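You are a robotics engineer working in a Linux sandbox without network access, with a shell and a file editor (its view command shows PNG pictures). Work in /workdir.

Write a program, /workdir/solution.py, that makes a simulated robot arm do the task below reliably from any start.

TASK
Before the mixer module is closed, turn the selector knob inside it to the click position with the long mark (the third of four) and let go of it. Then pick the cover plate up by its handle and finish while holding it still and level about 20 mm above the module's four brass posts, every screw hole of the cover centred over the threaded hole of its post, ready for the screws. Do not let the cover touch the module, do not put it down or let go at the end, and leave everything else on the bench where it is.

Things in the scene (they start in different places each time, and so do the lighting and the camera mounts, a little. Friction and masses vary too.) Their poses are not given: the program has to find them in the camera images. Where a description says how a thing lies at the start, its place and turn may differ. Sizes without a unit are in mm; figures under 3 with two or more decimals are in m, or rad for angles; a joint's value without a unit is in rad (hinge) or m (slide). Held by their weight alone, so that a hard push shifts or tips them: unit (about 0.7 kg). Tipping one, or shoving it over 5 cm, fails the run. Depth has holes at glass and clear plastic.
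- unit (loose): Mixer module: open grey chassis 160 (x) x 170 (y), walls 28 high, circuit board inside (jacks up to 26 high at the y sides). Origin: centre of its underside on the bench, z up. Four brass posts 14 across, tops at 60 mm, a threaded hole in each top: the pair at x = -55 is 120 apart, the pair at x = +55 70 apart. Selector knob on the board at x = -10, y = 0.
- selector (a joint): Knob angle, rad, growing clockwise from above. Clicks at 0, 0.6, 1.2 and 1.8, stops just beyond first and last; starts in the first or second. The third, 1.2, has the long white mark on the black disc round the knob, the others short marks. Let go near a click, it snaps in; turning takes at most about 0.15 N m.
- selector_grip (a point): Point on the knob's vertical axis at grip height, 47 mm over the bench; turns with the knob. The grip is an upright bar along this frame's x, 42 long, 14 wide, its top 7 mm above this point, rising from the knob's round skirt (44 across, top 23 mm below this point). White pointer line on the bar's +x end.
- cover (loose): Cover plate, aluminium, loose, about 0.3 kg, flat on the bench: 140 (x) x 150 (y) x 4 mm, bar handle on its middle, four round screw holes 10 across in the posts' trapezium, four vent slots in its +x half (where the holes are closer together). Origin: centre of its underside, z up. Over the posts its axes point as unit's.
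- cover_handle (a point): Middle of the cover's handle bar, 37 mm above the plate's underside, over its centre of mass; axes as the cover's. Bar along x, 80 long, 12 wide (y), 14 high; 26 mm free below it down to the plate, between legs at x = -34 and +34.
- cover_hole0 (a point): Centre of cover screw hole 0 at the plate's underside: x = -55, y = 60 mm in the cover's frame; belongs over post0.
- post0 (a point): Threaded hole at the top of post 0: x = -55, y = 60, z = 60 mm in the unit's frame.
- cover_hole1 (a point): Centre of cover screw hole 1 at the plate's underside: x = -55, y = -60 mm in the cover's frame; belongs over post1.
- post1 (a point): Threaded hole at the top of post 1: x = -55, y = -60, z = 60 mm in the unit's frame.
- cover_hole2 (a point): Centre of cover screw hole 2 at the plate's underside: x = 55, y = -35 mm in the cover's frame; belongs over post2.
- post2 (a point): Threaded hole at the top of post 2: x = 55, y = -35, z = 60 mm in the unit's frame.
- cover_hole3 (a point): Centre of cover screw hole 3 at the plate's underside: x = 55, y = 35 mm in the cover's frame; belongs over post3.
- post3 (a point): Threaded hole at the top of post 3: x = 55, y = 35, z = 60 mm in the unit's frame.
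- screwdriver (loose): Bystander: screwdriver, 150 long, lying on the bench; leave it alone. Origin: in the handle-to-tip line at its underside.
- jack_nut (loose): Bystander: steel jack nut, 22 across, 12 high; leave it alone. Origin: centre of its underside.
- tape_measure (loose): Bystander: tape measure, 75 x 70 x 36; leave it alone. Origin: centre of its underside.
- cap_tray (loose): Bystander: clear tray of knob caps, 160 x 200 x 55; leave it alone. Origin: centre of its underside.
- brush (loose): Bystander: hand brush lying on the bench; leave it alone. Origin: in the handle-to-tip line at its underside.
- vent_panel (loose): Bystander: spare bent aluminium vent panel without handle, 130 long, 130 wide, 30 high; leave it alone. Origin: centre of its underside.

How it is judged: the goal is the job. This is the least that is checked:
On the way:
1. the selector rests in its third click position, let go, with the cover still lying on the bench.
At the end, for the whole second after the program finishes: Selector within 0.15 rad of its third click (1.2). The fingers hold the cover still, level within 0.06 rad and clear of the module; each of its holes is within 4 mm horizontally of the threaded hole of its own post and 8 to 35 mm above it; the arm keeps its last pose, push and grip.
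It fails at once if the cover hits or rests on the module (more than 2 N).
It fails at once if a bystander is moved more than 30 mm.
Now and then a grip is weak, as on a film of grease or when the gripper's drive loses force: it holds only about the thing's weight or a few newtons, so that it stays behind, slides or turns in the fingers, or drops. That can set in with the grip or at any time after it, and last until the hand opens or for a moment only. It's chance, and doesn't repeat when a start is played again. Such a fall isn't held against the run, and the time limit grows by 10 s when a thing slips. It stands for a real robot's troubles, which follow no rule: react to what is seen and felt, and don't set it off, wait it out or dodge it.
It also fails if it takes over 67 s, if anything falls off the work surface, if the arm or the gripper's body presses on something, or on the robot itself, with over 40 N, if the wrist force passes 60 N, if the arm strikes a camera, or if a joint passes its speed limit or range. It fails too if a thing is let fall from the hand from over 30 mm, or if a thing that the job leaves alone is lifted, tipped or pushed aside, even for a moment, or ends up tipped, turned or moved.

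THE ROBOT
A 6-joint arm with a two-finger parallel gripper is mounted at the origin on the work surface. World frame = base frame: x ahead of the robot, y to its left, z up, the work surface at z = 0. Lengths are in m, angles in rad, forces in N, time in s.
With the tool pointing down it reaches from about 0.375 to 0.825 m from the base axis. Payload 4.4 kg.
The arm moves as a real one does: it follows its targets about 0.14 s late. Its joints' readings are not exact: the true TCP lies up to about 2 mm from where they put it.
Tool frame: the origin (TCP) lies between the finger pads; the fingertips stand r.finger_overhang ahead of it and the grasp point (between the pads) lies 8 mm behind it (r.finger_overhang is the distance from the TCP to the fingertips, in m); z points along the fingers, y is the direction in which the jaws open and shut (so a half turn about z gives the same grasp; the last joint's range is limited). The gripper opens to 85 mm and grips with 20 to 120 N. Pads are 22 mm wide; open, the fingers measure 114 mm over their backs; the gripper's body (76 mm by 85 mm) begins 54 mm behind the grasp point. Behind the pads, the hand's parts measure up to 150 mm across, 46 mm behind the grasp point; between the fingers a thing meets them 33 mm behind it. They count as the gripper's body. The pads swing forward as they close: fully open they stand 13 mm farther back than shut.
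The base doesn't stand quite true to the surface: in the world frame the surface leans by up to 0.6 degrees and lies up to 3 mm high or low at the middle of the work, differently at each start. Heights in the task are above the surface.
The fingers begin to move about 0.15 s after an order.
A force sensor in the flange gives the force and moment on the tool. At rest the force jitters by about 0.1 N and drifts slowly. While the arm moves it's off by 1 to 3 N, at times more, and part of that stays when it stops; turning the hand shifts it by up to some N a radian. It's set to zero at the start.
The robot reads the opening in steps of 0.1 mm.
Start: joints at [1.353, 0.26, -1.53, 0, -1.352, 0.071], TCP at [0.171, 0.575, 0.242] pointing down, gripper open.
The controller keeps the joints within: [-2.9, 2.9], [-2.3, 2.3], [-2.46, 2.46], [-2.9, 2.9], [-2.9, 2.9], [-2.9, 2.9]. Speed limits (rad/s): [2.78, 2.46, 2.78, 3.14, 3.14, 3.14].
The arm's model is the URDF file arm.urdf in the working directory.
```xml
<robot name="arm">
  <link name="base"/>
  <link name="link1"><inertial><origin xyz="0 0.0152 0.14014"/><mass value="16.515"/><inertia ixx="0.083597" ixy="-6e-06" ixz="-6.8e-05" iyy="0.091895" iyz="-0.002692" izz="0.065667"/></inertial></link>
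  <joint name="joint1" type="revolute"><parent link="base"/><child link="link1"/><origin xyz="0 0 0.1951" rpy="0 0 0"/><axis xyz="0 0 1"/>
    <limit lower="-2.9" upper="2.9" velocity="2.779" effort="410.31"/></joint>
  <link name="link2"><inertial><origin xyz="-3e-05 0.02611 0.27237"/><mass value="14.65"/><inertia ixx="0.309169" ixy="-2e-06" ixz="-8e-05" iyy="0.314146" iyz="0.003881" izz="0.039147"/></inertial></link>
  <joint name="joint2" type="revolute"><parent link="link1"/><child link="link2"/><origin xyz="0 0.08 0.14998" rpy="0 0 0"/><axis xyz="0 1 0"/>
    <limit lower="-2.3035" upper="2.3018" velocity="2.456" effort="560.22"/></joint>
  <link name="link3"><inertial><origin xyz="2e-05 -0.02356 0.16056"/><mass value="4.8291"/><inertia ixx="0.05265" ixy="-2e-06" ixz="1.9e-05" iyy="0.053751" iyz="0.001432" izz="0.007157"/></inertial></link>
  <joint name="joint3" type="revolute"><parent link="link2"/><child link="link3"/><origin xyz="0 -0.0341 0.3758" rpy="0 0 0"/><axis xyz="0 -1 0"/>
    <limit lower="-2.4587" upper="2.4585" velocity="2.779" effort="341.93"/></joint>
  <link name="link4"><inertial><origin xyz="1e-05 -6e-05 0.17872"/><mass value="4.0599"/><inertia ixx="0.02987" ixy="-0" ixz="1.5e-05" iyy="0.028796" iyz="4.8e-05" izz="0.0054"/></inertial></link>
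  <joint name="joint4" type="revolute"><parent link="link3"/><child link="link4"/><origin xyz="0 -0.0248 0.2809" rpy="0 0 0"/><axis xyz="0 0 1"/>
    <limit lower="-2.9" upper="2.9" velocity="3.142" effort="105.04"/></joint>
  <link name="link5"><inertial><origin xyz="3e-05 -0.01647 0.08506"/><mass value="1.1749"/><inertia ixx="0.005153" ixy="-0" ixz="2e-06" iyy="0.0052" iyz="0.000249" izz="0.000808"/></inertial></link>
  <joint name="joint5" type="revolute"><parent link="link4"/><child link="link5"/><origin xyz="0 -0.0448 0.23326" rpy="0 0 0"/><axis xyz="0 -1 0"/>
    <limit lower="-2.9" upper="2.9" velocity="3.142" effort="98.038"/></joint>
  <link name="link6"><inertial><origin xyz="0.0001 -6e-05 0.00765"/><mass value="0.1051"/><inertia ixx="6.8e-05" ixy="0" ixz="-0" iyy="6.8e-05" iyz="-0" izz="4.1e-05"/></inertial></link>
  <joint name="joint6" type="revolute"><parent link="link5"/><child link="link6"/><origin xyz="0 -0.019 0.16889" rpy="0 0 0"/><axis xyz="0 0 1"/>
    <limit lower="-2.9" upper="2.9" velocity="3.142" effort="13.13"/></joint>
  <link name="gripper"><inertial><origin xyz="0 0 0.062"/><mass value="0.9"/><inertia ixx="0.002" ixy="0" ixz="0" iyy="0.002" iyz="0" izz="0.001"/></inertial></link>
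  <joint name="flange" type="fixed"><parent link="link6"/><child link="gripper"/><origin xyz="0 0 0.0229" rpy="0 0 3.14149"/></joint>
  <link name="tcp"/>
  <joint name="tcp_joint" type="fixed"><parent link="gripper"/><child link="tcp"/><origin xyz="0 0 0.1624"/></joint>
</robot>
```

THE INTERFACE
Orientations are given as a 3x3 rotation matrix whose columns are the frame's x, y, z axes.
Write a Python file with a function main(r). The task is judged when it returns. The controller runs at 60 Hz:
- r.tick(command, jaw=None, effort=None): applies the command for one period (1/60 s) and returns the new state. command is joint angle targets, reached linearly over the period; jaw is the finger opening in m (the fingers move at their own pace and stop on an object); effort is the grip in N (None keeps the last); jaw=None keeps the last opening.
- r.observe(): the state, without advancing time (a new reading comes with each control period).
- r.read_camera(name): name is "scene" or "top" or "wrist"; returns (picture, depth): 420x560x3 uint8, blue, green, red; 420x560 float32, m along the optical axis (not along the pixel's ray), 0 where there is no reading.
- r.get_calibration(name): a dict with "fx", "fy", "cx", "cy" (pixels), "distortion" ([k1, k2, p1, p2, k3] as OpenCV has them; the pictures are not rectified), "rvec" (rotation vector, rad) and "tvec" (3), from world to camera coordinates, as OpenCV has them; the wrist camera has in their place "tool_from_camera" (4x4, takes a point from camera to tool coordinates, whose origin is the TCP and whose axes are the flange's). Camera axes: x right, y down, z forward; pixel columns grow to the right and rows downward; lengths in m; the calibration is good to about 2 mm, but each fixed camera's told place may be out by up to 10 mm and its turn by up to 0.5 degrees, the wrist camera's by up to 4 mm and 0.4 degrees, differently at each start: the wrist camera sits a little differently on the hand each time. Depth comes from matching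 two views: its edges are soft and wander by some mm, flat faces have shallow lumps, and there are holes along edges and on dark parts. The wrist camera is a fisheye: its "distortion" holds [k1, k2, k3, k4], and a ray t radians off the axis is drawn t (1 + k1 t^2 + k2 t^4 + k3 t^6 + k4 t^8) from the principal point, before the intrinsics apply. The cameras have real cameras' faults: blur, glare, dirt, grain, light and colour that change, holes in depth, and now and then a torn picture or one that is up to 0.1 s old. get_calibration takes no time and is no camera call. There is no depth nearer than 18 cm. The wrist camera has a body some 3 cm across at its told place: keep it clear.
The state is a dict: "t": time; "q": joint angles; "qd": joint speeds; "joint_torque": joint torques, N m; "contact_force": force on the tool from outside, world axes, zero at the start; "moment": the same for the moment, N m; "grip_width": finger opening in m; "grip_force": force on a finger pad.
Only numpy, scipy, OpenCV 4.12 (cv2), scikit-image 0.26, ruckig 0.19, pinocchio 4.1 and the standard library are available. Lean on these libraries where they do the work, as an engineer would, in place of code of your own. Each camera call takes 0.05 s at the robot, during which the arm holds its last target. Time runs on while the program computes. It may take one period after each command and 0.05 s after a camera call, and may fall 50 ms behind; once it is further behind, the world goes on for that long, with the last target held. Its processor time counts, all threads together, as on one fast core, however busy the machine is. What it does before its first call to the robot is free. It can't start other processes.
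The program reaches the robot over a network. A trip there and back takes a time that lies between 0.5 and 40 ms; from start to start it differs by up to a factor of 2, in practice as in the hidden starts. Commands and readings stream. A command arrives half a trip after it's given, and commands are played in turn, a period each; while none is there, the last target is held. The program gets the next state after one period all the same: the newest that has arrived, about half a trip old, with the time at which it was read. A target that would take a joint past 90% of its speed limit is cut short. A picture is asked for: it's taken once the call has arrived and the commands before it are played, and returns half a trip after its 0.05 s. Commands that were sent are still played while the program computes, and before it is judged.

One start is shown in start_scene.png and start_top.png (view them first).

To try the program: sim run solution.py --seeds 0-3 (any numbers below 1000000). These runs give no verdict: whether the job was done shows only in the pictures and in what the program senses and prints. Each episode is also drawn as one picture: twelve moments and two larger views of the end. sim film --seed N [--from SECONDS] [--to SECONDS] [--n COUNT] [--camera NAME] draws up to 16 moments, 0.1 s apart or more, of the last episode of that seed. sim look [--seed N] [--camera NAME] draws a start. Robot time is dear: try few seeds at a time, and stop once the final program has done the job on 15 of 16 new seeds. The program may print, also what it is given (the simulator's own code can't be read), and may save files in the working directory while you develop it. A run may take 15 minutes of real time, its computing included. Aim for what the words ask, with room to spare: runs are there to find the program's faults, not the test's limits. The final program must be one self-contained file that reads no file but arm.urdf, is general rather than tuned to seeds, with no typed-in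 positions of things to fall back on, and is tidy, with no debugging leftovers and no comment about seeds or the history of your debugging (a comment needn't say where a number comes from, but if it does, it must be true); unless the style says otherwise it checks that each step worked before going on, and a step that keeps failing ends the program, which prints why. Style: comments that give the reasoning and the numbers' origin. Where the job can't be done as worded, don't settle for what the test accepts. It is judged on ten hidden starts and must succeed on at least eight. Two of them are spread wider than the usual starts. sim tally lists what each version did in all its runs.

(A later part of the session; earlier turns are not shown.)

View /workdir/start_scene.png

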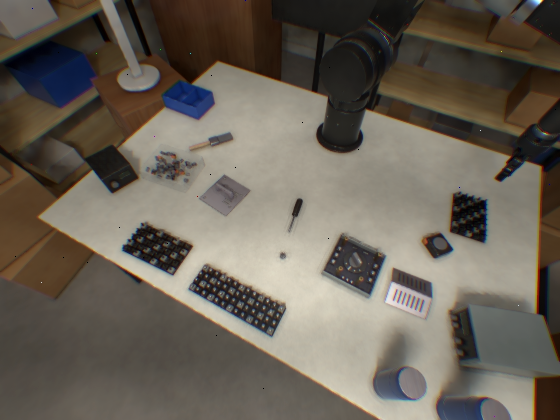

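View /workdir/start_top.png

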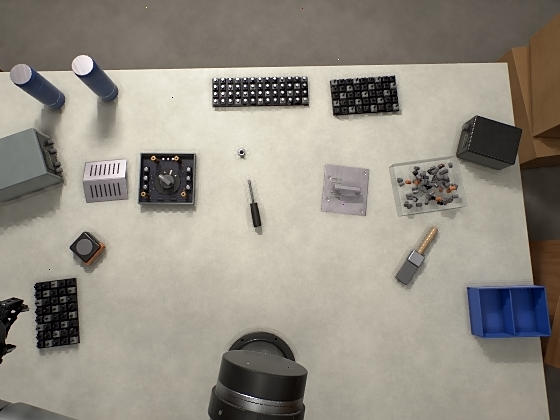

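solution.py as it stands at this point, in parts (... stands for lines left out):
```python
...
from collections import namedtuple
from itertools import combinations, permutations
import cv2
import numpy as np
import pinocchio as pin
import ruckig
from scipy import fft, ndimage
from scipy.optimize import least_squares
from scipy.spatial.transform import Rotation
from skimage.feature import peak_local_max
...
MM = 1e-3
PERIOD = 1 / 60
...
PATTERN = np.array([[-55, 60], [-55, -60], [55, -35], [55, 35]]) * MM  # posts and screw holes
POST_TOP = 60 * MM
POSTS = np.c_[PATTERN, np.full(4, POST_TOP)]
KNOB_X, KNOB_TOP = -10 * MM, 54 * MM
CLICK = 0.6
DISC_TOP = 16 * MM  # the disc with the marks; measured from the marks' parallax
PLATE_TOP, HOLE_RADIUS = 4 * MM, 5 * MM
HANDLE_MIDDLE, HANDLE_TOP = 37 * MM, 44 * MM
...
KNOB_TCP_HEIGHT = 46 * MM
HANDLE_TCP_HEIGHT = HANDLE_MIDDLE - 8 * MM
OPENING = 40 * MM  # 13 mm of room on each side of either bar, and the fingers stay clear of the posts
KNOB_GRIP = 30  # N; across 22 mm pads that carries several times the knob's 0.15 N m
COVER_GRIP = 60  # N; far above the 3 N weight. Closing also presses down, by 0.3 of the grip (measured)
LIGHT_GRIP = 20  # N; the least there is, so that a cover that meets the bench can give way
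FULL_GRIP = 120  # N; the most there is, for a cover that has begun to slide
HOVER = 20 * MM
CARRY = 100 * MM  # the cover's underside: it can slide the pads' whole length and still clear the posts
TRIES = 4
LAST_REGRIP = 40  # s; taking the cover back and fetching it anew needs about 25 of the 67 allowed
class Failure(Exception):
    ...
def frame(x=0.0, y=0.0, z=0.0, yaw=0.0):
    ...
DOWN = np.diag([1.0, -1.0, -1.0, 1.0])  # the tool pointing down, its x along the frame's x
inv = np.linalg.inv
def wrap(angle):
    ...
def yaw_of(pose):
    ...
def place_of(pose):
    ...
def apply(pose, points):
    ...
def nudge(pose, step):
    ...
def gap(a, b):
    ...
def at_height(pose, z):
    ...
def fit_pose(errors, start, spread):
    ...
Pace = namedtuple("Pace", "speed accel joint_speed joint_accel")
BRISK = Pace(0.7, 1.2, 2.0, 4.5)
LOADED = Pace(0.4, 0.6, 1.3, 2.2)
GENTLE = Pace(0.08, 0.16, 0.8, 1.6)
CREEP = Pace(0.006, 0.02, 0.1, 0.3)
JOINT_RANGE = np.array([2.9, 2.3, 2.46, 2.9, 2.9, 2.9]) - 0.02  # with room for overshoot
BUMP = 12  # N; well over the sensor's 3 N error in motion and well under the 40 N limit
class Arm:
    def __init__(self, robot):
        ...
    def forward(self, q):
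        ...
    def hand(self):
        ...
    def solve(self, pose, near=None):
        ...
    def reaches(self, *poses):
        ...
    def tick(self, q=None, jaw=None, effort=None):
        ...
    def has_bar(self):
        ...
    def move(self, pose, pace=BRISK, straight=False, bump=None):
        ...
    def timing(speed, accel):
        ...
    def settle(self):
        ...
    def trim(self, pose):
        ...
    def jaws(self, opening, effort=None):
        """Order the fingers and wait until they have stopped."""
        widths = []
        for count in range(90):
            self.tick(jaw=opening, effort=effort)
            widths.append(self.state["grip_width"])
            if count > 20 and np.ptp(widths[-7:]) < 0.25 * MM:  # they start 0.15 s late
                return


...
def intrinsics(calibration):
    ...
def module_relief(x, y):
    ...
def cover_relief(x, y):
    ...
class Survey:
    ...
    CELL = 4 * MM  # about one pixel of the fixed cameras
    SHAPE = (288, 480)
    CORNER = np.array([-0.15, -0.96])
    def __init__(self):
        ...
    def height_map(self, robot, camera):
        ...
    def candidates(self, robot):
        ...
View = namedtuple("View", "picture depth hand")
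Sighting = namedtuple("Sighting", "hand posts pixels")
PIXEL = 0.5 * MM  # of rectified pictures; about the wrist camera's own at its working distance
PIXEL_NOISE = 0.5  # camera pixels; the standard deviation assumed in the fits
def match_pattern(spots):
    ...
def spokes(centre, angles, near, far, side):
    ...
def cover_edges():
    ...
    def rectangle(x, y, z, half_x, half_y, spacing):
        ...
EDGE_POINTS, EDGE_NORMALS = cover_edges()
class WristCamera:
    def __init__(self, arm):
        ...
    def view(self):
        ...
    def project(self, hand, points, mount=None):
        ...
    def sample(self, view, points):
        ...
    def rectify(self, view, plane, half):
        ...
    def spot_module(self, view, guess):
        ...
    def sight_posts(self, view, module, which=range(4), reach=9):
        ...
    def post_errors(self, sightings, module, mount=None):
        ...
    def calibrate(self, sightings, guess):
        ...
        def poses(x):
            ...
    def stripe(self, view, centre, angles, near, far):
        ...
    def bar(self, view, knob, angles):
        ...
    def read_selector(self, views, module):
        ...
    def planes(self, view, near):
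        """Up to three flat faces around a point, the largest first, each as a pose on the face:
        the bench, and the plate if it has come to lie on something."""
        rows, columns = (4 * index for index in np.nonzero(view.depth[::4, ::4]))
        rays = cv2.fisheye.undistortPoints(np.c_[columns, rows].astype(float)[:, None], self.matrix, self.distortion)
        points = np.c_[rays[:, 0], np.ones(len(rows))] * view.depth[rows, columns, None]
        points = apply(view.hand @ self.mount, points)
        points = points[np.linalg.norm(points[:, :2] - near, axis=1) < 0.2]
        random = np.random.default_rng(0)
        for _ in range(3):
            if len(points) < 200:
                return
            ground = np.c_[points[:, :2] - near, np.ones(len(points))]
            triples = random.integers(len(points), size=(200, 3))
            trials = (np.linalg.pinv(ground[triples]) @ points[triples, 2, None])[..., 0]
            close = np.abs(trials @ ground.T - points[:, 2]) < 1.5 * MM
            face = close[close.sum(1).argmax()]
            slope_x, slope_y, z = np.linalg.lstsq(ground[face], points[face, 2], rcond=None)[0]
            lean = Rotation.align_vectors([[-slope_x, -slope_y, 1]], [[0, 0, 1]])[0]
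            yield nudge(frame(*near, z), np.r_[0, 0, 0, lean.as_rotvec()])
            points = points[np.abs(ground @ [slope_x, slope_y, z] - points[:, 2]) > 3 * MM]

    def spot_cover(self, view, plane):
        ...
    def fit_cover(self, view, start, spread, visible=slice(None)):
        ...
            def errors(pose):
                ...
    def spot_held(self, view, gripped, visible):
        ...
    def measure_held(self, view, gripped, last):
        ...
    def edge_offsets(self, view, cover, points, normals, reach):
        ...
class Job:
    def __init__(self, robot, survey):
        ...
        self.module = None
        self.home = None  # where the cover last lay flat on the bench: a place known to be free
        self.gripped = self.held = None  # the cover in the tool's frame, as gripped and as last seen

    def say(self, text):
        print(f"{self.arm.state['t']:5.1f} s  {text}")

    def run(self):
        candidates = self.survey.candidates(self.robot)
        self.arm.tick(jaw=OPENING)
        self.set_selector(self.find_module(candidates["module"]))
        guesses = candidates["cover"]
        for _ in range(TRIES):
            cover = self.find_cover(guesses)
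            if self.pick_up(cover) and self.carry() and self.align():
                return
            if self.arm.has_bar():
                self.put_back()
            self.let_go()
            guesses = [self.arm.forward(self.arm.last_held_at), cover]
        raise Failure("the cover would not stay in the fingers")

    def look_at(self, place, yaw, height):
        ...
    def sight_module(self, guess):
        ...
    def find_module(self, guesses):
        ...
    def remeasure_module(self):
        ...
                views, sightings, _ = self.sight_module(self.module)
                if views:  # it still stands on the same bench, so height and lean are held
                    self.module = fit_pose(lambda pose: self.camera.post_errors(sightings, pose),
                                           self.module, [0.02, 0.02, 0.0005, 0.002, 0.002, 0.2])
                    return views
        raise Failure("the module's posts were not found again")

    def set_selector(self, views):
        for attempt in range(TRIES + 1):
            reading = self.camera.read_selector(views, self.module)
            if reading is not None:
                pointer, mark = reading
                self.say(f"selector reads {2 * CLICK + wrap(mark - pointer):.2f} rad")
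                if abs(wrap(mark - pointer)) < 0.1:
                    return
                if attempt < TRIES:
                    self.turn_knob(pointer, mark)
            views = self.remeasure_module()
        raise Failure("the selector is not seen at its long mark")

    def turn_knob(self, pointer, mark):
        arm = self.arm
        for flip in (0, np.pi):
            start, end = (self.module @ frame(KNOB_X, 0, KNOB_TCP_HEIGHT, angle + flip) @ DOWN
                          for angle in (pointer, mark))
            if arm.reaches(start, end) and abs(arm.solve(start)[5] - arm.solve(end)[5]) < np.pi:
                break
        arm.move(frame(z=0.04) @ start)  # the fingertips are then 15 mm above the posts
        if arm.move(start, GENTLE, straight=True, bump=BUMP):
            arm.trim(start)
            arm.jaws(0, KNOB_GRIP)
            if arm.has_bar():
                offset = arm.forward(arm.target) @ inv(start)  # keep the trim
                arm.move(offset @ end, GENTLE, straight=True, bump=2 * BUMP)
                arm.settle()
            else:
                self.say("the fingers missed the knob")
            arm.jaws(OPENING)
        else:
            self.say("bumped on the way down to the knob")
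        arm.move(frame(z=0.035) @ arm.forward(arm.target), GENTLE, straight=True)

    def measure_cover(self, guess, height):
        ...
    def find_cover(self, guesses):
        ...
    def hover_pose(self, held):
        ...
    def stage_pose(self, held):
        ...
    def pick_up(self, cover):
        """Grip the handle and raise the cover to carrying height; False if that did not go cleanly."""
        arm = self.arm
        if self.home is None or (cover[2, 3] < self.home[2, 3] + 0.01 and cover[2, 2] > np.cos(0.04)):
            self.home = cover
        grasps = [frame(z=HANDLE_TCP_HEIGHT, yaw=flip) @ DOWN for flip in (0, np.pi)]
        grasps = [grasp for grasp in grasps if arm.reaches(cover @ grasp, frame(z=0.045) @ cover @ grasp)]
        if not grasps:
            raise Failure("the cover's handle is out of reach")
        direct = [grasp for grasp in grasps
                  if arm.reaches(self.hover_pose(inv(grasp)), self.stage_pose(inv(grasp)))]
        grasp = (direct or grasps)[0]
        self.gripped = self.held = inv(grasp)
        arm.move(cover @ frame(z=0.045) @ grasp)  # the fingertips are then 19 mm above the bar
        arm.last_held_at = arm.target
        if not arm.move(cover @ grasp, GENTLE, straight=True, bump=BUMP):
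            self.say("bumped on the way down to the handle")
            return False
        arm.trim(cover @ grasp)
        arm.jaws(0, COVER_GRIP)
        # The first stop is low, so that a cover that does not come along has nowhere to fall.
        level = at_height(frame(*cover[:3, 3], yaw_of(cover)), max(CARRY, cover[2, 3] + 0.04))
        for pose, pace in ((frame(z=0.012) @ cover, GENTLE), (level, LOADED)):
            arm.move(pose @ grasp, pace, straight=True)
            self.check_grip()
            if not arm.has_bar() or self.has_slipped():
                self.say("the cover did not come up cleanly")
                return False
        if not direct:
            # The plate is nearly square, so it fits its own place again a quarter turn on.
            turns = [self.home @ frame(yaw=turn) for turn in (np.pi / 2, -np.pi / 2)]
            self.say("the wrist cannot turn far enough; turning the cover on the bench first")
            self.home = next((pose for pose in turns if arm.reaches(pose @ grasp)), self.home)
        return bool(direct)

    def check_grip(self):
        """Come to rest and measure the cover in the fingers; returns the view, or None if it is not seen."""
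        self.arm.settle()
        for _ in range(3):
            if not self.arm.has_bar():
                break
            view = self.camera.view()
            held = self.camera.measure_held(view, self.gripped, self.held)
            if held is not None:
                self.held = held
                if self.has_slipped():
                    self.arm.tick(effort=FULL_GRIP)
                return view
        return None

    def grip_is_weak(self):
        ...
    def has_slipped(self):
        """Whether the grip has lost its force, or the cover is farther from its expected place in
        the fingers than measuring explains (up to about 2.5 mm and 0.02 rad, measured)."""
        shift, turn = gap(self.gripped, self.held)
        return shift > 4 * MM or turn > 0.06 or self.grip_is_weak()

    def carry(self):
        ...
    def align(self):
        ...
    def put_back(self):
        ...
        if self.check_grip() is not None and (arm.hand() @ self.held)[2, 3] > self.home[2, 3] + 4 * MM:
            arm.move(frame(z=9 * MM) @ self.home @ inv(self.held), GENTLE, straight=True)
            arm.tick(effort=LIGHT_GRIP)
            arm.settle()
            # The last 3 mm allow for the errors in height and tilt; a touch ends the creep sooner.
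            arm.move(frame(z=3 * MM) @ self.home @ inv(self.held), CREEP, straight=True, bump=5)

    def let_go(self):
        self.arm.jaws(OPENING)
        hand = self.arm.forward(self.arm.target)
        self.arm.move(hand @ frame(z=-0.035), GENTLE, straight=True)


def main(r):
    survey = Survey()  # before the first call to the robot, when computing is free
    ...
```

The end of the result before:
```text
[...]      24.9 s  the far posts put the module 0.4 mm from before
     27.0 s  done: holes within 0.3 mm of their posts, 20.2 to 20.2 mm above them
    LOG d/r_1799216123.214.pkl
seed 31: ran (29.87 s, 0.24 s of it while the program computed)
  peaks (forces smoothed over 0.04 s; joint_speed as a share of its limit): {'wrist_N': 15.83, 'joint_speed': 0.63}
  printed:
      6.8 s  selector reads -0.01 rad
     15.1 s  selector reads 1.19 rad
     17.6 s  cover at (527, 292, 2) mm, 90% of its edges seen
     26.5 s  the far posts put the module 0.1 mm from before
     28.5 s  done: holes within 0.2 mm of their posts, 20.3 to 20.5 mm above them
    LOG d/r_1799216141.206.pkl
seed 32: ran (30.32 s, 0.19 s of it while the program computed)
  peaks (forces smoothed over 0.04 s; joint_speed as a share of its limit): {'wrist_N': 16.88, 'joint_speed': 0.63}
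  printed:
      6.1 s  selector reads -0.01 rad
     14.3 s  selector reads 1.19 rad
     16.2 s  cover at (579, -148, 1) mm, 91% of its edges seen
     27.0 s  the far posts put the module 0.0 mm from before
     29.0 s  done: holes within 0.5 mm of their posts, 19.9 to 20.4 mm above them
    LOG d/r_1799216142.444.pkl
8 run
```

```bash
cd /workdir; grep -A14 "^seed 2[56]: " runs.log | grep "held\|seed\|clean"
cat solution.py wrap.txt > dev2.py; cat >> dev2.py <<'E'
# fault injection: first 4 cover looks are blind; the first align is rejected; 
_mc=Job.measure_cover;_n=[0]
def _f(self,g,h):
    c=_mc(self,g,h);_n[0]+=1;print('look',_n[0],h,c is not None)
    return None if _n[0]<=2 else c
Job.measure_cover=_f
_al=Job.align;_k=[0]
def _a(self):
    ok=_al(self);_k[0]+=1
    return ok and _k[0]>1
Job.align=_a
E
sim run dev2.py --seeds 33
```

```text
seed 25: ran (40.66 s, 0.53 s of it while the program computed)
     21.2   held [-0.7, 0.3, -4.1, 3.5, -12.5, 0.7] 65 0.0106
     21.2 s  the cover did not come up cleanly
     21.4   held [-0.7, 0.3, -4.4, 6.2, -14.7, 0.4] 121 0.009328
     32.7   held [-0.4, 0.2, 0.4, 2.6, -17.6, 0.3] 58 0.010918
     34.2   held [-0.5, 0.2, 0.4, 2.6, -14.4, 0.6] 58 0.010918
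     37.2   held [-0.3, 0.1, 0.4, 5.3, -13.9, 0.6] 58 0.010918
seed 26: ran (40.21 s, 0.46 s of it while the program computed)
     21.5   held [0.6, 0.3, -0.2, 4.7, -12.9, -10.0] 29 0.011448
     21.5 s  the cover did not come up cleanly
     21.7   held [0.7, 0.4, 0.1, 9.0, -11.9, -11.3] 29 0.011448
     32.8   held [2.3, 0.5, 2.6, 25.2, -12.2, -11.2] 58 0.010918
     34.4   held [2.1, 0.2, 1.9, 10.1, -4.3, -4.4] 58 0.010918
     36.8   held [2.3, 0.2, 1.7, 9.2, -12.4, -5.5] 58 0.010918
seed 33: ran (64.02 s, 1.95 s of it while the program computed)
  peaks (forces smoothed over 0.04 s; joint_speed as a share of its limit): {'wrist_N': 17.11, 'joint_speed': 0.63}
  printed:
      6.8 s  module at (572, -274, -0) mm, its posts fit to 0.06 px
      6.8 s  selector reads 0.59 rad
     14.6 s  selector reads 1.19 rad
     16.6 s  cover at (538, 252, -2) mm, 88% of its edges seen
    look 1 0.13 True
     18.2 s  cover at (537, 253, -2) mm, 88% of its edges seen
    look 2 0.22 True
    look 3 0.22 False
    look 4 0.22 False
     28.5 s  cover at (537, 253, -2) mm, 85% of its edges seen
    look 5 0.22 True
     29.9 s  cover at (538, 252, -2) mm, 89% of its edges seen
    look 6 0.13 True
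     34.7   held [1.3, 0.2, 1.2, -3.1, -4.3, -4.7] 58 0.010918
     36.3   held [1.2, 0.3, 0.9, -4.6, -12.2, -2.3] 58 0.010918
     38.8   held [1.3, 0.3, 1.3, -2.6, -6.8, -5.5] 58 0.010918
     38.8 s  the far posts put the module 0.1 mm from before
     40.4   held [1.4, 0.3, 1.3, -2.7, -7.6, -4.8] 58 0.010918
     40.6   held [1.5, 0.3, 1.4, -2.9, -7.4, -5.0] 58 0.010918
     40.8   held [1.5, 0.3, 1.4, -3.1, -7.6, -4.9] 58 0.010918
     40.8 s  done: holes within 0.1 mm of their posts, 20.0 to 20.1 mm above them
     45.3   held [1.3, 0.3, 1.1, -4.7, -6.2, -3.7] 58 0.010918
     51.3 s  cover at (536, 252, -2) mm, 89% of its edges seen
    look 7 0.13 True
     56.5   held [1.8, 0.3, 1.8, -3.5, -5.9, -4.9] 58 0.011024
     58.1   held [1.9, 0.3, 1.6, -4.8, -13.3, -3.9] 58 0.011024
     60.5   held [2.0, 0.3, 1.9, -1.5, -10.7, -5.2] 58 0.011024
     60.5 s  the far posts put the module 0.0 mm from before
     62.2   held [2.1, 0.3, 2.1, -1.6, -5.8, -6.3] 58 0.011024
     62.4   held [2.2, 0.3, 2.1, -2.0, -6.4, -6.0] 58 0.011024
     62.6   held [2.2, 0.3, 2.1, -1.6, -6.6, -5.8] 58 0.011024
     62.6 s  done: holes within 0.4 mm of their posts, 19.9 to 20.4 mm above them
    LOG d/r_1799216259.371.pkl
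seed 33 drawn, picture: /workdir/pics/film_38_33.png
1 run
```

```bash
cd /workdir; python3 - <<'E'
s=open('solution.py').read()
def rep(a,b):
    global s
    assert s.count(a)==1,a
    s=s.replace(a,b)
rep("""        if self.home is None or (cover[2, 3] < self.home[2, 3] + 0.01 and cover[2, 2] > np.cos(0.04)):
            self.home = cover
""","""        on_bench = self.home is None or (cover[2, 3] < self.home[2, 3] + 0.01 and cover[2, 2] > np.cos(0.04))
        if on_bench:
            self.home = cover.copy()
""")
rep("""        arm.jaws(0, COVER_GRIP)
""","""        arm.jaws(0, COVER_GRIP)
        if not arm.has_bar():
            self.say("the fingers missed the handle")
            return False
        # Seen from this close the cover may be 2 or 3 mm from where it seemed to lie. Slips are
        # judged against this sight of it, which also gives the height at which to put it back.
        seen = self.camera.measure_held(self.camera.view(), self.gripped, self.held)
        if seen is not None:
            self.gripped = self.held = seen
            if on_bench:
                self.home[:3, 3] = (arm.hand() @ seen)[:3, 3]
""")
rep('''        """Whether the grip has lost its force, or the cover is farther from its expected place in
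        the fingers than measuring explains (up to about 2.5 mm and 0.02 rad, measured)."""''','''        """Whether the grip has lost its force, or the cover has moved in the fingers by about three
        times what its measurements were seen to scatter (1 mm and 0.02 rad)."""''')
rep("shift > 4 * MM or turn","shift > 3 * MM or turn")
rep("""np.nonzero(view.depth[::4, ::4]))
""","""np.nonzero(view.depth[::4, ::4]))
        if len(rows) == 0:
            return
""")
rep('''"""Order the fingers and wait until they have stopped."""''','''"""Order the fingers and wait until they have stopped."""''')
rep('''"""Come to rest and measure the cover in the fingers; returns the view, or None if it is not seen."""''','''"""Come to rest, measure the cover in the fingers and squeeze harder if it has slipped.
        Returns the view, or None if the cover is not seen there."""''')
rep('''    def set_selector(self, views):
''','''    def set_selector(self, views):
        """Turn the knob until it is seen at the long mark with the hand off it."""
''')
rep('''    def turn_knob(self, pointer, mark):
''','''    def turn_knob(self, pointer, mark):
        """Grip the bar, turn it about its axis from `pointer` to `mark`, let go and withdraw."""
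''')
rep('''    def let_go(self):
''','''    def let_go(self):
        """Open and back off along the fingers until they are clear of the handle."""
''')
rep('''    def run(self):
''','''    def run(self):
        """The whole job; raises Failure if it cannot be finished."""
''')
open('solution.py','w').write(s)
E
sed -n '1,60p;235,900p' solution.py; awk 'length>120' solution.py
```

```text
"""Set a mixer module's selector to its long mark, then hold the cover over the module's posts.

1. The fixed cameras' depth tells roughly where the module and the cover are.
2. The wrist camera looks at the brass posts with the hand turned three ways. That gives the
   module's pose and also where the camera really sits on the hand.
3. The knob is turned, let go and checked by sight.
4. The cover is picked up and measured in the fingers. Since one camera measures both the posts
   and the held cover, what is left of that camera's error cancels between the two.
5. A cover that slips is put down and gripped afresh; one that drops is looked for again.

Poses are 4x4 matrices in the world frame unless said otherwise; lengths are in m, angles in rad.
Sizes come from the task's description, except where a comment says that they were measured.
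"""
from collections import namedtuple
from itertools import combinations, permutations

import cv2
import numpy as np
import pinocchio as pin
import ruckig
from scipy import fft, ndimage
from scipy.optimize import least_squares
from scipy.spatial.transform import Rotation
from skimage.feature import peak_local_max

cv2.setNumThreads(1)  # all threads' time is charged, so more of them gain nothing
MM = 1e-3
PERIOD = 1 / 60

# The module and the cover, each in its own frame.
PATTERN = np.array([[-55, 60], [-55, -60], [55, -35], [55, 35]]) * MM  # posts and screw holes
POST_TOP = 60 * MM
POSTS = np.c_[PATTERN, np.full(4, POST_TOP)]
KNOB_X, KNOB_TOP = -10 * MM, 54 * MM
CLICK = 0.6
DISC_TOP = 16 * MM  # the disc with the marks; measured from the marks' parallax
PLATE_TOP, HOLE_RADIUS = 4 * MM, 5 * MM
HANDLE_MIDDLE, HANDLE_TOP = 37 * MM, 44 * MM

# The fingertips stand 11 mm below the TCP, so on the knob they end 11 mm above its skirt and
# cover 19 mm of the bar. On the handle the pads' middle, 8 mm above the TCP, is at the bar's.
KNOB_TCP_HEIGHT = 46 * MM
HANDLE_TCP_HEIGHT = HANDLE_MIDDLE - 8 * MM
OPENING = 40 * MM  # 13 mm of room on each side of either bar, and the fingers stay clear of the posts
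KNOB_GRIP = 30  # N; across 22 mm pads that carries several times the knob's 0.15 N m
COVER_GRIP = 60  # N; far above the 3 N weight. Closing also presses down, by 0.3 of the grip (measured)
LIGHT_GRIP = 20  # N; the least there is, so that a cover that meets the bench can give way
FULL_GRIP = 120  # N; the most there is, for a cover that has begun to slide
HOVER = 20 * MM
CARRY = 100 * MM  # the cover's underside: it can slide the pads' whole length and still clear the posts
TRIES = 4
LAST_REGRIP = 40  # s; taking the cover back and fetching it anew needs about 25 of the 67 allowed


class Failure(Exception):
    """A step has kept failing; the message says which."""


# ---------------------------------------------------------------- poses

            widths.append(self.state["grip_width"])
            if count > 20 and np.ptp(widths[-7:]) < 0.25 * MM:  # they start 0.15 s late
                return


# ---------------------------------------------------------------- rough search, fixed cameras

def intrinsics(calibration):
    return np.array([[calibration["fx"], 0, calibration["cx"]],
                     [0, calibration["fy"], calibration["cy"]], [0, 0, 1]])


def module_relief(x, y):
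    """Heights in the module's frame, and the area over which they are compared."""
    inside = (abs(x) < 80 * MM) & (abs(y) < 85 * MM)
    height = inside * 16 * MM  # the board with its parts, on average
    height[inside & ((abs(x) > 76 * MM) | (abs(y) > 81 * MM))] = 28 * MM
    height[np.hypot(x - KNOB_X, y) < 22 * MM] = 34 * MM  # skirt and bar, on average
    for px, py in PATTERN:
        height[np.hypot(x - px, y - py) < 7 * MM] = POST_TOP
    return height, (abs(x) < 100 * MM) & (abs(y) < 105 * MM)


def cover_relief(x, y):
    height = ((abs(x) < 70 * MM) & (abs(y) < 75 * MM)) * PLATE_TOP
    height[(abs(x) < 40 * MM) & (abs(y) < 6 * MM)] = HANDLE_TOP
    return height, (abs(x) < 75 * MM) & (abs(y) < 80 * MM)


class Survey:
    """Matches the two reliefs, at every turn, against height maps of the bench within reach."""
    CELL = 4 * MM  # about one pixel of the fixed cameras
    SHAPE = (288, 480)
    CORNER = np.array([-0.15, -0.96])

    def __init__(self):
        x, y = np.meshgrid(*(fft.fftfreq(n, 1 / n) * self.CELL for n in self.SHAPE), indexing="ij")
        self.templates = {}
        for name, relief, span in (("module", module_relief, 2 * np.pi), ("cover", cover_relief, np.pi)):
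            self.templates[name] = []
            for yaw in np.arange(0, span, np.pi / 18):
                cos, sin = np.cos(yaw), np.sin(yaw)
                height, area = relief(cos * x + sin * y, cos * y - sin * x)
                height = ndimage.gaussian_filter(height, 0.8, mode="wrap") * area  # depth's edges are soft
                spectra = [fft.rfft2((a / np.sum(height ** 2)).astype("f4")).conj() for a in (height, area)]
                self.templates[name].append((yaw, *spectra))
        radius = np.hypot(*(np.indices(self.SHAPE) * self.CELL + self.CORNER[:, None, None]))
        self.in_reach = (radius > 0.33) & (radius < 0.84)

    def height_map(self, robot, camera):
        """Heights above the plane fitted to the bench; 0 where unseen."""
        calibration = robot.get_calibration(camera)
        depth = np.array([robot.read_camera(camera)[1] for _ in range(2)])
        depth = depth.sum(0) / np.maximum((depth > 0).sum(0), 1)
        rows, columns = np.nonzero(depth)
        rays = cv2.undistortPoints(np.c_[columns, rows].astype("f4")[:, None], intrinsics(calibration),
                                   np.asarray(calibration["distortion"]))[:, 0]
        points = np.c_[rays, np.ones(len(rays))] * depth[rows, columns, None] - calibration["tvec"]
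        points = points @ Rotation.from_rotvec(calibration["rvec"]).as_matrix()
        cells = np.round((points[:, :2] - self.CORNER) / self.CELL).astype(int)
        inside = np.all((cells >= 0) & (cells < self.SHAPE), axis=1)
        points, cells = points[inside], np.ravel_multi_index(cells[inside].T, self.SHAPE)
        ground, plane = np.c_[points[:, :2], np.ones(len(points))], np.zeros(3)
        for band in np.array([30, 12, 7, 5]) * MM:
            bench = np.flatnonzero(np.abs(points[:, 2] - ground @ plane) < band)[::10]
            plane = np.linalg.lstsq(ground[bench], points[bench, 2], rcond=None)[0]
        heights = np.clip(points[:, 2] - ground @ plane, -10 * MM, 80 * MM)
        size = np.prod(self.SHAPE)
        mean = np.bincount(cells, heights, size) / np.maximum(np.bincount(cells, minlength=size), 1)
        return mean.reshape(self.SHAPE).astype("f4")

    def candidates(self, robot):
        """For "module" and "cover", likely poses, the best first. Both cameras are asked, as
        glare can blank the cover in either one's depth."""
        scored = {name: [] for name in self.templates}
        for camera in ("top", "scene"):
            heights = self.height_map(robot, camera)
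            linear, square = fft.rfft2(heights), fft.rfft2(heights ** 2)
            for name, templates in self.templates.items():
                # 1 - (squared misfit) / (squared relief): 1 for a perfect match, 0 on bare bench.
                scores = np.array([fft.irfft2(2 * linear * height - square * area, self.SHAPE)
                                   for _, height, area in templates])
                best = scores.max(0) * self.in_reach
                for i, j in peak_local_max(best, 15, threshold_abs=0.25, num_peaks=3):
                    x, y = self.CORNER + np.array([i, j]) * self.CELL
                    scored[name].append((best[i, j], frame(x, y, 0, templates[scores[:, i, j].argmax()][0])))
        found = {name: [] for name in scored}
        for name, poses in scored.items():
            for _, pose in sorted(poses, key=lambda entry: -entry[0]):
                if all(gap(pose, other)[0] > 60 * MM for other in found[name]):
                    found[name].append(pose)
        return found


# ---------------------------------------------------------------- fine measuring, wrist camera

View = namedtuple("View", "picture depth hand")
Sighting = namedtuple("Sighting", "hand posts pixels")
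PIXEL = 0.5 * MM  # of rectified pictures; about the wrist camera's own at its working distance
PIXEL_NOISE = 0.5  # camera pixels; the standard deviation assumed in the fits


def match_pattern(spots):
    """Fit the trapezium to at least three of the spots (x, y, score), as dirt may hide one.
    Returns the pattern's planar pose, or None."""
    place, pattern = spots[:, 0] + 1j * spots[:, 1], PATTERN @ [1, 1j]
    best, best_score = None, 0
    for a, b in combinations(range(4), 2):
        for i, j in permutations(range(len(spots)), 2):
            turn = (place[j] - place[i]) / (pattern[b] - pattern[a])
            if abs(abs(turn) - 1) > 0.05:  # the plane's height may be 10 mm off, seen from 220 mm
                continue
            centre = place[i] - turn * pattern[a]
            misses = np.abs((centre + turn * pattern)[:, None] - place)
            hit = misses.min(1) < 2.5 * MM
            score = spots[misses.argmin(1)[hit], 2].sum()
            if hit.sum() >= 3 and score > best_score:
                best, best_score = frame(centre.real, centre.imag, 0, np.angle(turn)), score
    return best


def spokes(centre, angles, near, far, side):
    """For each angle a row of points from radius `near` to `far`, set off sideways by `side`."""
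    points = (np.linspace(near, far, 10) + 1j * side) * np.exp(1j * angles)[:, None]
    return apply(centre, np.dstack([points.real, points.imag, np.zeros(points.shape)]))


def cover_edges():
    """Points on the cover's edges, with each edge's outward normal there."""
    points, normals = [], []

    def rectangle(x, y, z, half_x, half_y, spacing):
        for nx, ny in ((1, 0), (-1, 0), (0, 1), (0, -1)):
            half = (half_y if nx else half_x) - 2 * MM
            for along in np.linspace(-half, half, int(2 * half / spacing) + 2):
                points.append((x + nx * half_x + ny * along, y + ny * half_y + nx * along, z))
                normals.append((nx, ny, 0))

    rectangle(0, 0, PLATE_TOP, 70 * MM, 75 * MM, 4 * MM)
    rectangle(0, 0, HANDLE_TOP - MM / 2, 39.5 * MM, 5.5 * MM, 8 * MM)  # the middle of its 1 mm chamfer
    for y in (-30 * MM, 30 * MM):  # the outer vent slots, measured; the handle often hides the inner ones
        rectangle(30 * MM, y, PLATE_TOP, 16 * MM, 3.5 * MM, 4 * MM)
    for x, y in PATTERN:
        for angle in np.linspace(0, 2 * np.pi, 24, endpoint=False):
            normals.append((np.cos(angle), np.sin(angle), 0))
            points.append((x + HOLE_RADIUS * np.cos(angle), y + HOLE_RADIUS * np.sin(angle), PLATE_TOP))
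    return np.array(points), np.array(normals, float)


EDGE_POINTS, EDGE_NORMALS = cover_edges()


class WristCamera:
    def __init__(self, arm):
        calibration = arm.robot.get_calibration("wrist")
        self.arm = arm
        self.matrix = intrinsics(calibration)
        self.distortion = np.asarray(calibration["distortion"], float)
        self.told_mount = np.array(calibration["tool_from_camera"])
        self.mount = self.told_mount

    def view(self):
        picture, depth = self.arm.robot.read_camera("wrist")
        return View(picture.astype("f4"), depth, self.arm.hand())

    def project(self, hand, points, mount=None):
        local = apply(inv(hand @ (self.mount if mount is None else mount)), points)
        rays = (local[..., :2] / local[..., 2:]).reshape(-1, 1, 2)
        return cv2.fisheye.distortPoints(rays, self.matrix, self.distortion).reshape(*points.shape[:-1], 2)

    def sample(self, view, points):
        """The picture's colours at a 2-d array of world points."""
        return cv2.remap(view.picture, self.project(view.hand, points).astype("f4"), None,
                         cv2.INTER_LINEAR, borderMode=cv2.BORDER_REPLICATE)

    def rectify(self, view, plane, half):
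        """The picture laid on a pose's xy plane, `half` pixels each way; rows along x, columns along y."""
        x, y = np.mgrid[-half:half + 1, -half:half + 1] * PIXEL
        return self.sample(view, apply(plane, np.dstack([x, y, 0 * x])))

    # ---- the module

    def spot_module(self, view, guess):
        """The module's rough pose from the four brass rings, or None."""
        half = 260
        blue, green, red = cv2.split(self.rectify(view, guess @ frame(z=POST_TOP), half))
        yellow = np.clip(np.minimum(red, 1.3 * green) - blue, 0, None) / (red + 30)
        brass = yellow + 0.2 * np.log(red + 10)  # glare bleaches a ring, but leaves it bright
        radius = np.hypot(*np.mgrid[-19:20, -19:20]) * PIXEL
        ring = (radius > 3.5 * MM) & (radius < 6.5 * MM)
        hole, outside = radius < 2.5 * MM, (radius > 7.5 * MM) & (radius < 9.5 * MM)
        score = np.minimum(*(cv2.filter2D(brass, -1, ring / ring.sum() - rest / rest.sum())
                             for rest in (hole, outside)))
        peaks = peak_local_max(score, 12, threshold_abs=0.04, num_peaks=10)
        found = match_pattern(np.c_[(peaks - half) * PIXEL, score[tuple(peaks.T)]])
        return None if found is None else guess @ found

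    def sight_posts(self, view, module, which=range(4), reach=9):
        """The pixels of those threaded holes that show within `reach` rectified pixels of their place.
        Only a post's top is matched, since its side shows on one side and would bias the match."""
        radius = np.hypot(*np.mgrid[-12:13, -12:13]) * PIXEL
        template = np.clip((radius - 3 * MM) / MM + 0.5, 0, 1).astype("f4")  # hole: 6 mm, measured
        mask = (radius < 6 * MM).astype("f4")
        posts, pixels = [], []
        for post in which:
            top = module @ frame(*POSTS[post])
            red = np.ascontiguousarray(self.rectify(view, top, 12 + reach)[..., 2])
            score = np.nan_to_num(cv2.matchTemplate(red, template, cv2.TM_CCOEFF_NORMED, mask=mask), posinf=0)
            i, j = np.unravel_index(score.argmax(), score.shape)
            if score[i, j] < 0.7 or min(i, j) == 0 or max(i, j) == len(score) - 1:
                continue
            offset = [k - reach + (a - c) / (2 * (a - 2 * b + c))  # the top of a parabola through the peak
                      for k, (a, b, c) in ((i, score[i - 1:i + 2, j]), (j, score[i, j - 1:j + 2]))]
            posts.append(post)
            pixels.append(self.project(view.hand, apply(top, np.array([[*offset, 0]]) * PIXEL))[0])
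        return Sighting(view.hand, posts, np.array(pixels))

    def post_errors(self, sightings, module, mount=None):
        return np.concatenate([(self.project(s.hand, apply(module, POSTS[s.posts]), mount) - s.pixels).ravel()
                               for s in sightings]) / PIXEL_NOISE

    def calibrate(self, sightings, guess):
        """Fit the module's pose and the camera's mount together; returns the pose. The priors are
        about half the stated bounds: 0.6 degrees of lean, 4 mm and 0.4 degrees for the mount."""
< truncated lines 285-450 >
...d self.carry() and self.align():
                return
            if self.arm.has_bar():
                self.put_back()
            self.let_go()
            guesses = [self.arm.forward(self.arm.last_held_at), cover]
        raise Failure("the cover would not stay in the fingers")

    def look_at(self, place, yaw, height):
        """Rest with the TCP `height` over the bench and 40 mm short of the place: the slanted
        camera then sees the whole thing ahead of the fingers. Near the edge of the arm's reach,
        the nearest pose that serves is taken."""
        for back, rise in ((0.04, 0), (0.01, 0.02), (0.08, 0.02), (0.01, 0.08)):
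            pose = frame(*place[:2, 3], height + rise, yaw) @ frame(-back) @ DOWN
            if self.arm.reaches(pose):
                self.arm.move(pose)
                self.arm.settle()
                return True
        return False

    def sight_module(self, guess):
        """Pictures from where the hand is, each with at least three posts; (views, sightings, rough pose)."""
        views, sightings, rough = [], [], None
        for _ in range(4):
            view = self.camera.view()
            rough = self.camera.spot_module(view, guess) if rough is None else rough
            if rough is not None:
                sighting = self.camera.sight_posts(view, rough)
                if len(sighting.posts) >= 3:
                    views.append(view)
                    sightings.append(sighting)
            if len(views) == 2:
                break
        return views, sightings, rough

    def find_module(self, guesses):
        """Measure the module and the camera's mount; returns the views that showed the posts.
        An error in the mount turns with the hand and the module does not, which separates the two."""
        for guess in guesses[:3]:
            views, sightings, stations = [], [], 0
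            for turn in (0, -0.8, 0.8, -0.4, 0.4):
                if stations == 3 or not self.look_at(guess, yaw_of(guess) + turn, 0.15):
                    continue
                new_views, new_sightings, rough = self.sight_module(guess)
                if new_views:
                    views += new_views
                    sightings += new_sightings
                    guess, stations = rough, stations + 1
                elif not views and turn != 0:
                    break  # nothing from two sides: a wrong guess
            if stations >= 2:
                self.module = self.camera.calibrate(sightings, guess)
                misfit = np.median(np.abs(self.camera.post_errors(sightings, self.module))) * PIXEL_NOISE
                self.say(f"module at {place_of(self.module)}, its posts fit to {misfit:.2f} px")
                if misfit < 1:
                    return views
        raise Failure("the module's posts were not found")

    def remeasure_module(self):
        """Look again with the hand turned as it will be at the end, since turning the knob may
        have moved the module. Returns the views."""
        for turn in (0, 0.4, -0.4):
            if self.look_at(self.module, yaw_of(self.module) + turn, 0.15):
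                views, sightings, _ = self.sight_module(self.module)
                if views:  # it still stands on the same bench, so height and lean are held
                    self.module = fit_pose(lambda pose: self.camera.post_errors(sightings, pose),
                                           self.module, [0.02, 0.02, 0.0005, 0.002, 0.002, 0.2])
                    return views
        raise Failure("the module's posts were not found again")

    def set_selector(self, views):
        """Turn the knob until it is seen at the long mark with the hand off it."""
        for attempt in range(TRIES + 1):
            reading = self.camera.read_selector(views, self.module)
            if reading is not None:
                pointer, mark = reading
                self.say(f"selector reads {2 * CLICK + wrap(mark - pointer):.2f} rad")
                if abs(wrap(mark - pointer)) < 0.1:
                    return
                if attempt < TRIES:
                    self.turn_knob(pointer, mark)
            views = self.remeasure_module()
        raise Failure("the selector is not seen at its long mark")

    def turn_knob(self, pointer, mark):
        """Grip the bar, turn it about its axis from `pointer` to `mark`, let go and withdraw."""
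        arm = self.arm
        for flip in (0, np.pi):
            start, end = (self.module @ frame(KNOB_X, 0, KNOB_TCP_HEIGHT, angle + flip) @ DOWN
                          for angle in (pointer, mark))
            if arm.reaches(start, end) and abs(arm.solve(start)[5] - arm.solve(end)[5]) < np.pi:
                break
        arm.move(frame(z=0.04) @ start)  # the fingertips are then 15 mm above the posts
        if arm.move(start, GENTLE, straight=True, bump=BUMP):
            arm.trim(start)
            arm.jaws(0, KNOB_GRIP)
            if arm.has_bar():
                offset = arm.forward(arm.target) @ inv(start)  # keep the trim
                arm.move(offset @ end, GENTLE, straight=True, bump=2 * BUMP)
                arm.settle()
            else:
                self.say("the fingers missed the knob")
            arm.jaws(OPENING)
        else:
            self.say("bumped on the way down to the knob")
        arm.move(frame(z=0.035) @ arm.forward(arm.target), GENTLE, straight=True)

    def measure_cover(self, guess, height):
        """Look down on a place from `height` over it; the pose of the cover lying there, or None."""
        if gap(guess, self.module)[0] < 0.2:
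            height += 0.04  # it may lie on the posts, and there is no depth nearer than 18 cm
        if not self.look_at(guess, np.arctan2(guess[1, 3], guess[0, 3]), height):
            return None
        for _ in range(2):
            view = self.camera.view()
            for plane in self.camera.planes(view, guess[:2, 3]):
                rough = self.camera.spot_cover(view, plane)
                if rough is not None:  # depth tells the tilt better than edges do, so that is held
                    cover, support = self.camera.fit_cover(view, rough, [0.005, 0.005, 0.005, 0.002, 0.002, 0.05])
                    if support > 0.5:  # true fits were measured at 0.7 to 0.9
                        self.say(f"cover at {place_of(cover)}, {support:.0%} of its edges seen")
                        return cover
        return None

    def find_cover(self, guesses):
        """Look closely at the best guess. Failing that, look at each from higher up, which shows
        more and clears what else may stand there; failing that, ask the fixed cameras again."""
        cover = self.measure_cover(guesses[0], 0.13) if guesses else None
        if cover is not None:
            return cover
        for again in (False, True):
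            if again:
                self.arm.move(self.parked)
                self.arm.settle()
                guesses = self.survey.candidates(self.robot)["cover"]
            for guess in guesses[:3]:
                rough = self.measure_cover(guess, 0.22)
                if rough is not None:
                    cover = self.measure_cover(rough, 0.13)
                    return rough if cover is None else cover
        raise Failure("the cover was not found")

    def hover_pose(self, held):
        """The tool pose that puts a cover, held like this, where it belongs."""
        return self.module @ frame(z=POST_TOP + HOVER) @ inv(held)

    def stage_pose(self, held):
        """The same at carrying height and 35 mm short, where the two far posts still show."""
        return frame(z=CARRY - POST_TOP - HOVER) @ self.hover_pose(held) @ frame(-0.035)

    def pick_up(self, cover):
        """Grip the handle and raise the cover to carrying height; False if that did not go cleanly."""
        arm = self.arm
        on_bench = self.home is None or (cover[2, 3] < self.home[2, 3] + 0.01 and cover[2, 2] > np.cos(0.04))
        if on_bench:
            self.home = cover.copy()
        grasps = [frame(z=HANDLE_TCP_HEIGHT, yaw=flip) @ DOWN for flip in (0, np.pi)]
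        grasps = [grasp for grasp in grasps if arm.reaches(cover @ grasp, frame(z=0.045) @ cover @ grasp)]
        if not grasps:
            raise Failure("the cover's handle is out of reach")
        direct = [grasp for grasp in grasps
                  if arm.reaches(self.hover_pose(inv(grasp)), self.stage_pose(inv(grasp)))]
        grasp = (direct or grasps)[0]
        self.gripped = self.held = inv(grasp)
        arm.move(cover @ frame(z=0.045) @ grasp)  # the fingertips are then 19 mm above the bar
        arm.last_held_at = arm.target
        if not arm.move(cover @ grasp, GENTLE, straight=True, bump=BUMP):
            self.say("bumped on the way down to the handle")
            return False
        arm.trim(cover @ grasp)
        arm.jaws(0, COVER_GRIP)
        if not arm.has_bar():
            self.say("the fingers missed the handle")
            return False
        # Seen from this close the cover may be 2 or 3 mm from where it seemed to lie. Slips are
        # judged against this sight of it, which also gives the height at which to put it back.
        seen = self.camera.measure_held(self.camera.view(), self.gripped, self.held)
        if seen is not None:
            self.gripped = self.held = seen
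            if on_bench:
                self.home[:3, 3] = (arm.hand() @ seen)[:3, 3]
        # The first stop is low, so that a cover that does not come along has nowhere to fall.
        level = at_height(frame(*cover[:3, 3], yaw_of(cover)), max(CARRY, cover[2, 3] + 0.04))
        for pose, pace in ((frame(z=0.012) @ cover, GENTLE), (level, LOADED)):
            arm.move(pose @ grasp, pace, straight=True)
            self.check_grip()
            if not arm.has_bar() or self.has_slipped():
                self.say("the cover did not come up cleanly")
                return False
        if not direct:
            # The plate is nearly square, so it fits its own place again a quarter turn on.
            turns = [self.home @ frame(yaw=turn) for turn in (np.pi / 2, -np.pi / 2)]
            self.say("the wrist cannot turn far enough; turning the cover on the bench first")
            self.home = next((pose for pose in turns if arm.reaches(pose @ grasp)), self.home)
        return bool(direct)

    def check_grip(self):
        """Come to rest, measure the cover in the fingers and squeeze harder if it has slipped.
        Returns the view, or None if the cover is not seen there."""
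        self.arm.settle()
        for _ in range(3):
            if not self.arm.has_bar():
                break
            view = self.camera.view()
            held = self.camera.measure_held(view, self.gripped, self.held)
            if held is not None:
                self.held = held
                if self.has_slipped():
                    self.arm.tick(effort=FULL_GRIP)
                return view
        return None

    def grip_is_weak(self):
        return self.arm.state["grip_force"] < COVER_GRIP / 2

    def has_slipped(self):
        """Whether the grip has lost its force, or the cover has moved in the fingers by about three
        times what its measurements were seen to scatter (1 mm and 0.02 rad)."""
        shift, turn = gap(self.gripped, self.held)
        return shift > 3 * MM or turn > 0.06 or self.grip_is_weak()

    def carry(self):
        """Take the cover to just short of the module. There one picture shows it together with
        the two far posts, which corrects the module's place for whatever the arm's model misses."""
        self.arm.move(self.stage_pose(self.held), LOADED)
        view = self.check_grip()
        if view is None:
            self.say("the cover is not seen in the fingers")
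            return False
        far = np.argsort(apply(inv(view.hand) @ self.module, POSTS)[:, 0])[2:]
        for _ in range(3):
            sighting = self.camera.sight_posts(view, self.module, far, reach=24)
            if len(sighting.posts) == 2:
                # Two posts tell the turn less well than four did, unless the module was knocked.
                moved = np.abs(self.camera.post_errors([sighting], self.module)).max() > 6
                module = fit_pose(lambda pose: self.camera.post_errors([sighting], pose), self.module,
                                  [0.01, 0.01, 0.0005, 0.001, 0.001, 0.05 if moved else 0.002])
                if np.abs(self.camera.post_errors([sighting], module)).max() < 3:
                    self.say(f"the far posts put the module {gap(self.module, module)[0] / MM:.1f} mm from before")
                    self.module = module
                    return True
            view = self.camera.view()
        self.say("the far posts are hidden; going by the earlier measurement of all four")
        return True

    def align(self):
        """Lower the cover over the posts; True once three looks running show it in place and at rest.
        One slip is made up for by moving the hand; a grip that goes on yielding is given up."""
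        arm, in_place, slips = self.arm, [], 0
        for _ in range(12):
            leaving = gap(self.gripped, self.held)[0] > 15 * MM  # the bar has begun to leave the pads
            if leaving or slips > 1 or (self.grip_is_weak() and arm.state["t"] < LAST_REGRIP):
                break
            holes = apply(inv(self.module) @ arm.hand() @ self.held, np.c_[PATTERN, np.zeros(4)]) - POSTS
            off, heights = np.linalg.norm(holes[:, :2], axis=1).max(), holes[:, 2]
            # Well inside the 4 mm allowed; the bound on the heights also keeps the plate level.
            if off < 1.5 * MM and np.abs(heights - HOVER).max() < 3 * MM and np.ptp(heights) < 3 * MM:
                in_place.append(self.held)
                if len(in_place) >= 3 and gap(in_place[-3], self.held)[0] < 0.7 * MM:
                    self.say(f"done: holes within {off / MM:.1f} mm of their posts, "
                             f"{heights.min() / MM:.1f} to {heights.max() / MM:.1f} mm above them")
                    return True
            else:
                in_place = []
                arm.move(self.hover_pose(self.held), GENTLE, straight=True)
                arm.trim(self.hover_pose(self.held))
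            before = self.held
            if self.check_grip() is None:
                break
            slips += gap(before, self.held)[0] > 2 * MM
        self.say("the cover does not stay put in the fingers")
        return False

    def put_back(self):
        """Set the cover down at its place on the bench, to grip it afresh."""
        arm = self.arm
        now = arm.hand() @ self.held
        edges = np.array([cv2.GaussianBlur(np.minimum(np.abs(slope), 0.03), (0, 0), 1.5) for slope in np.gradient(grey)])
                          for sunk in range(-3, 25, 3) for pitch in np.linspace(-0.3, 0.3, 13)]) @ frame(z=-HANDLE_MIDDLE)
```

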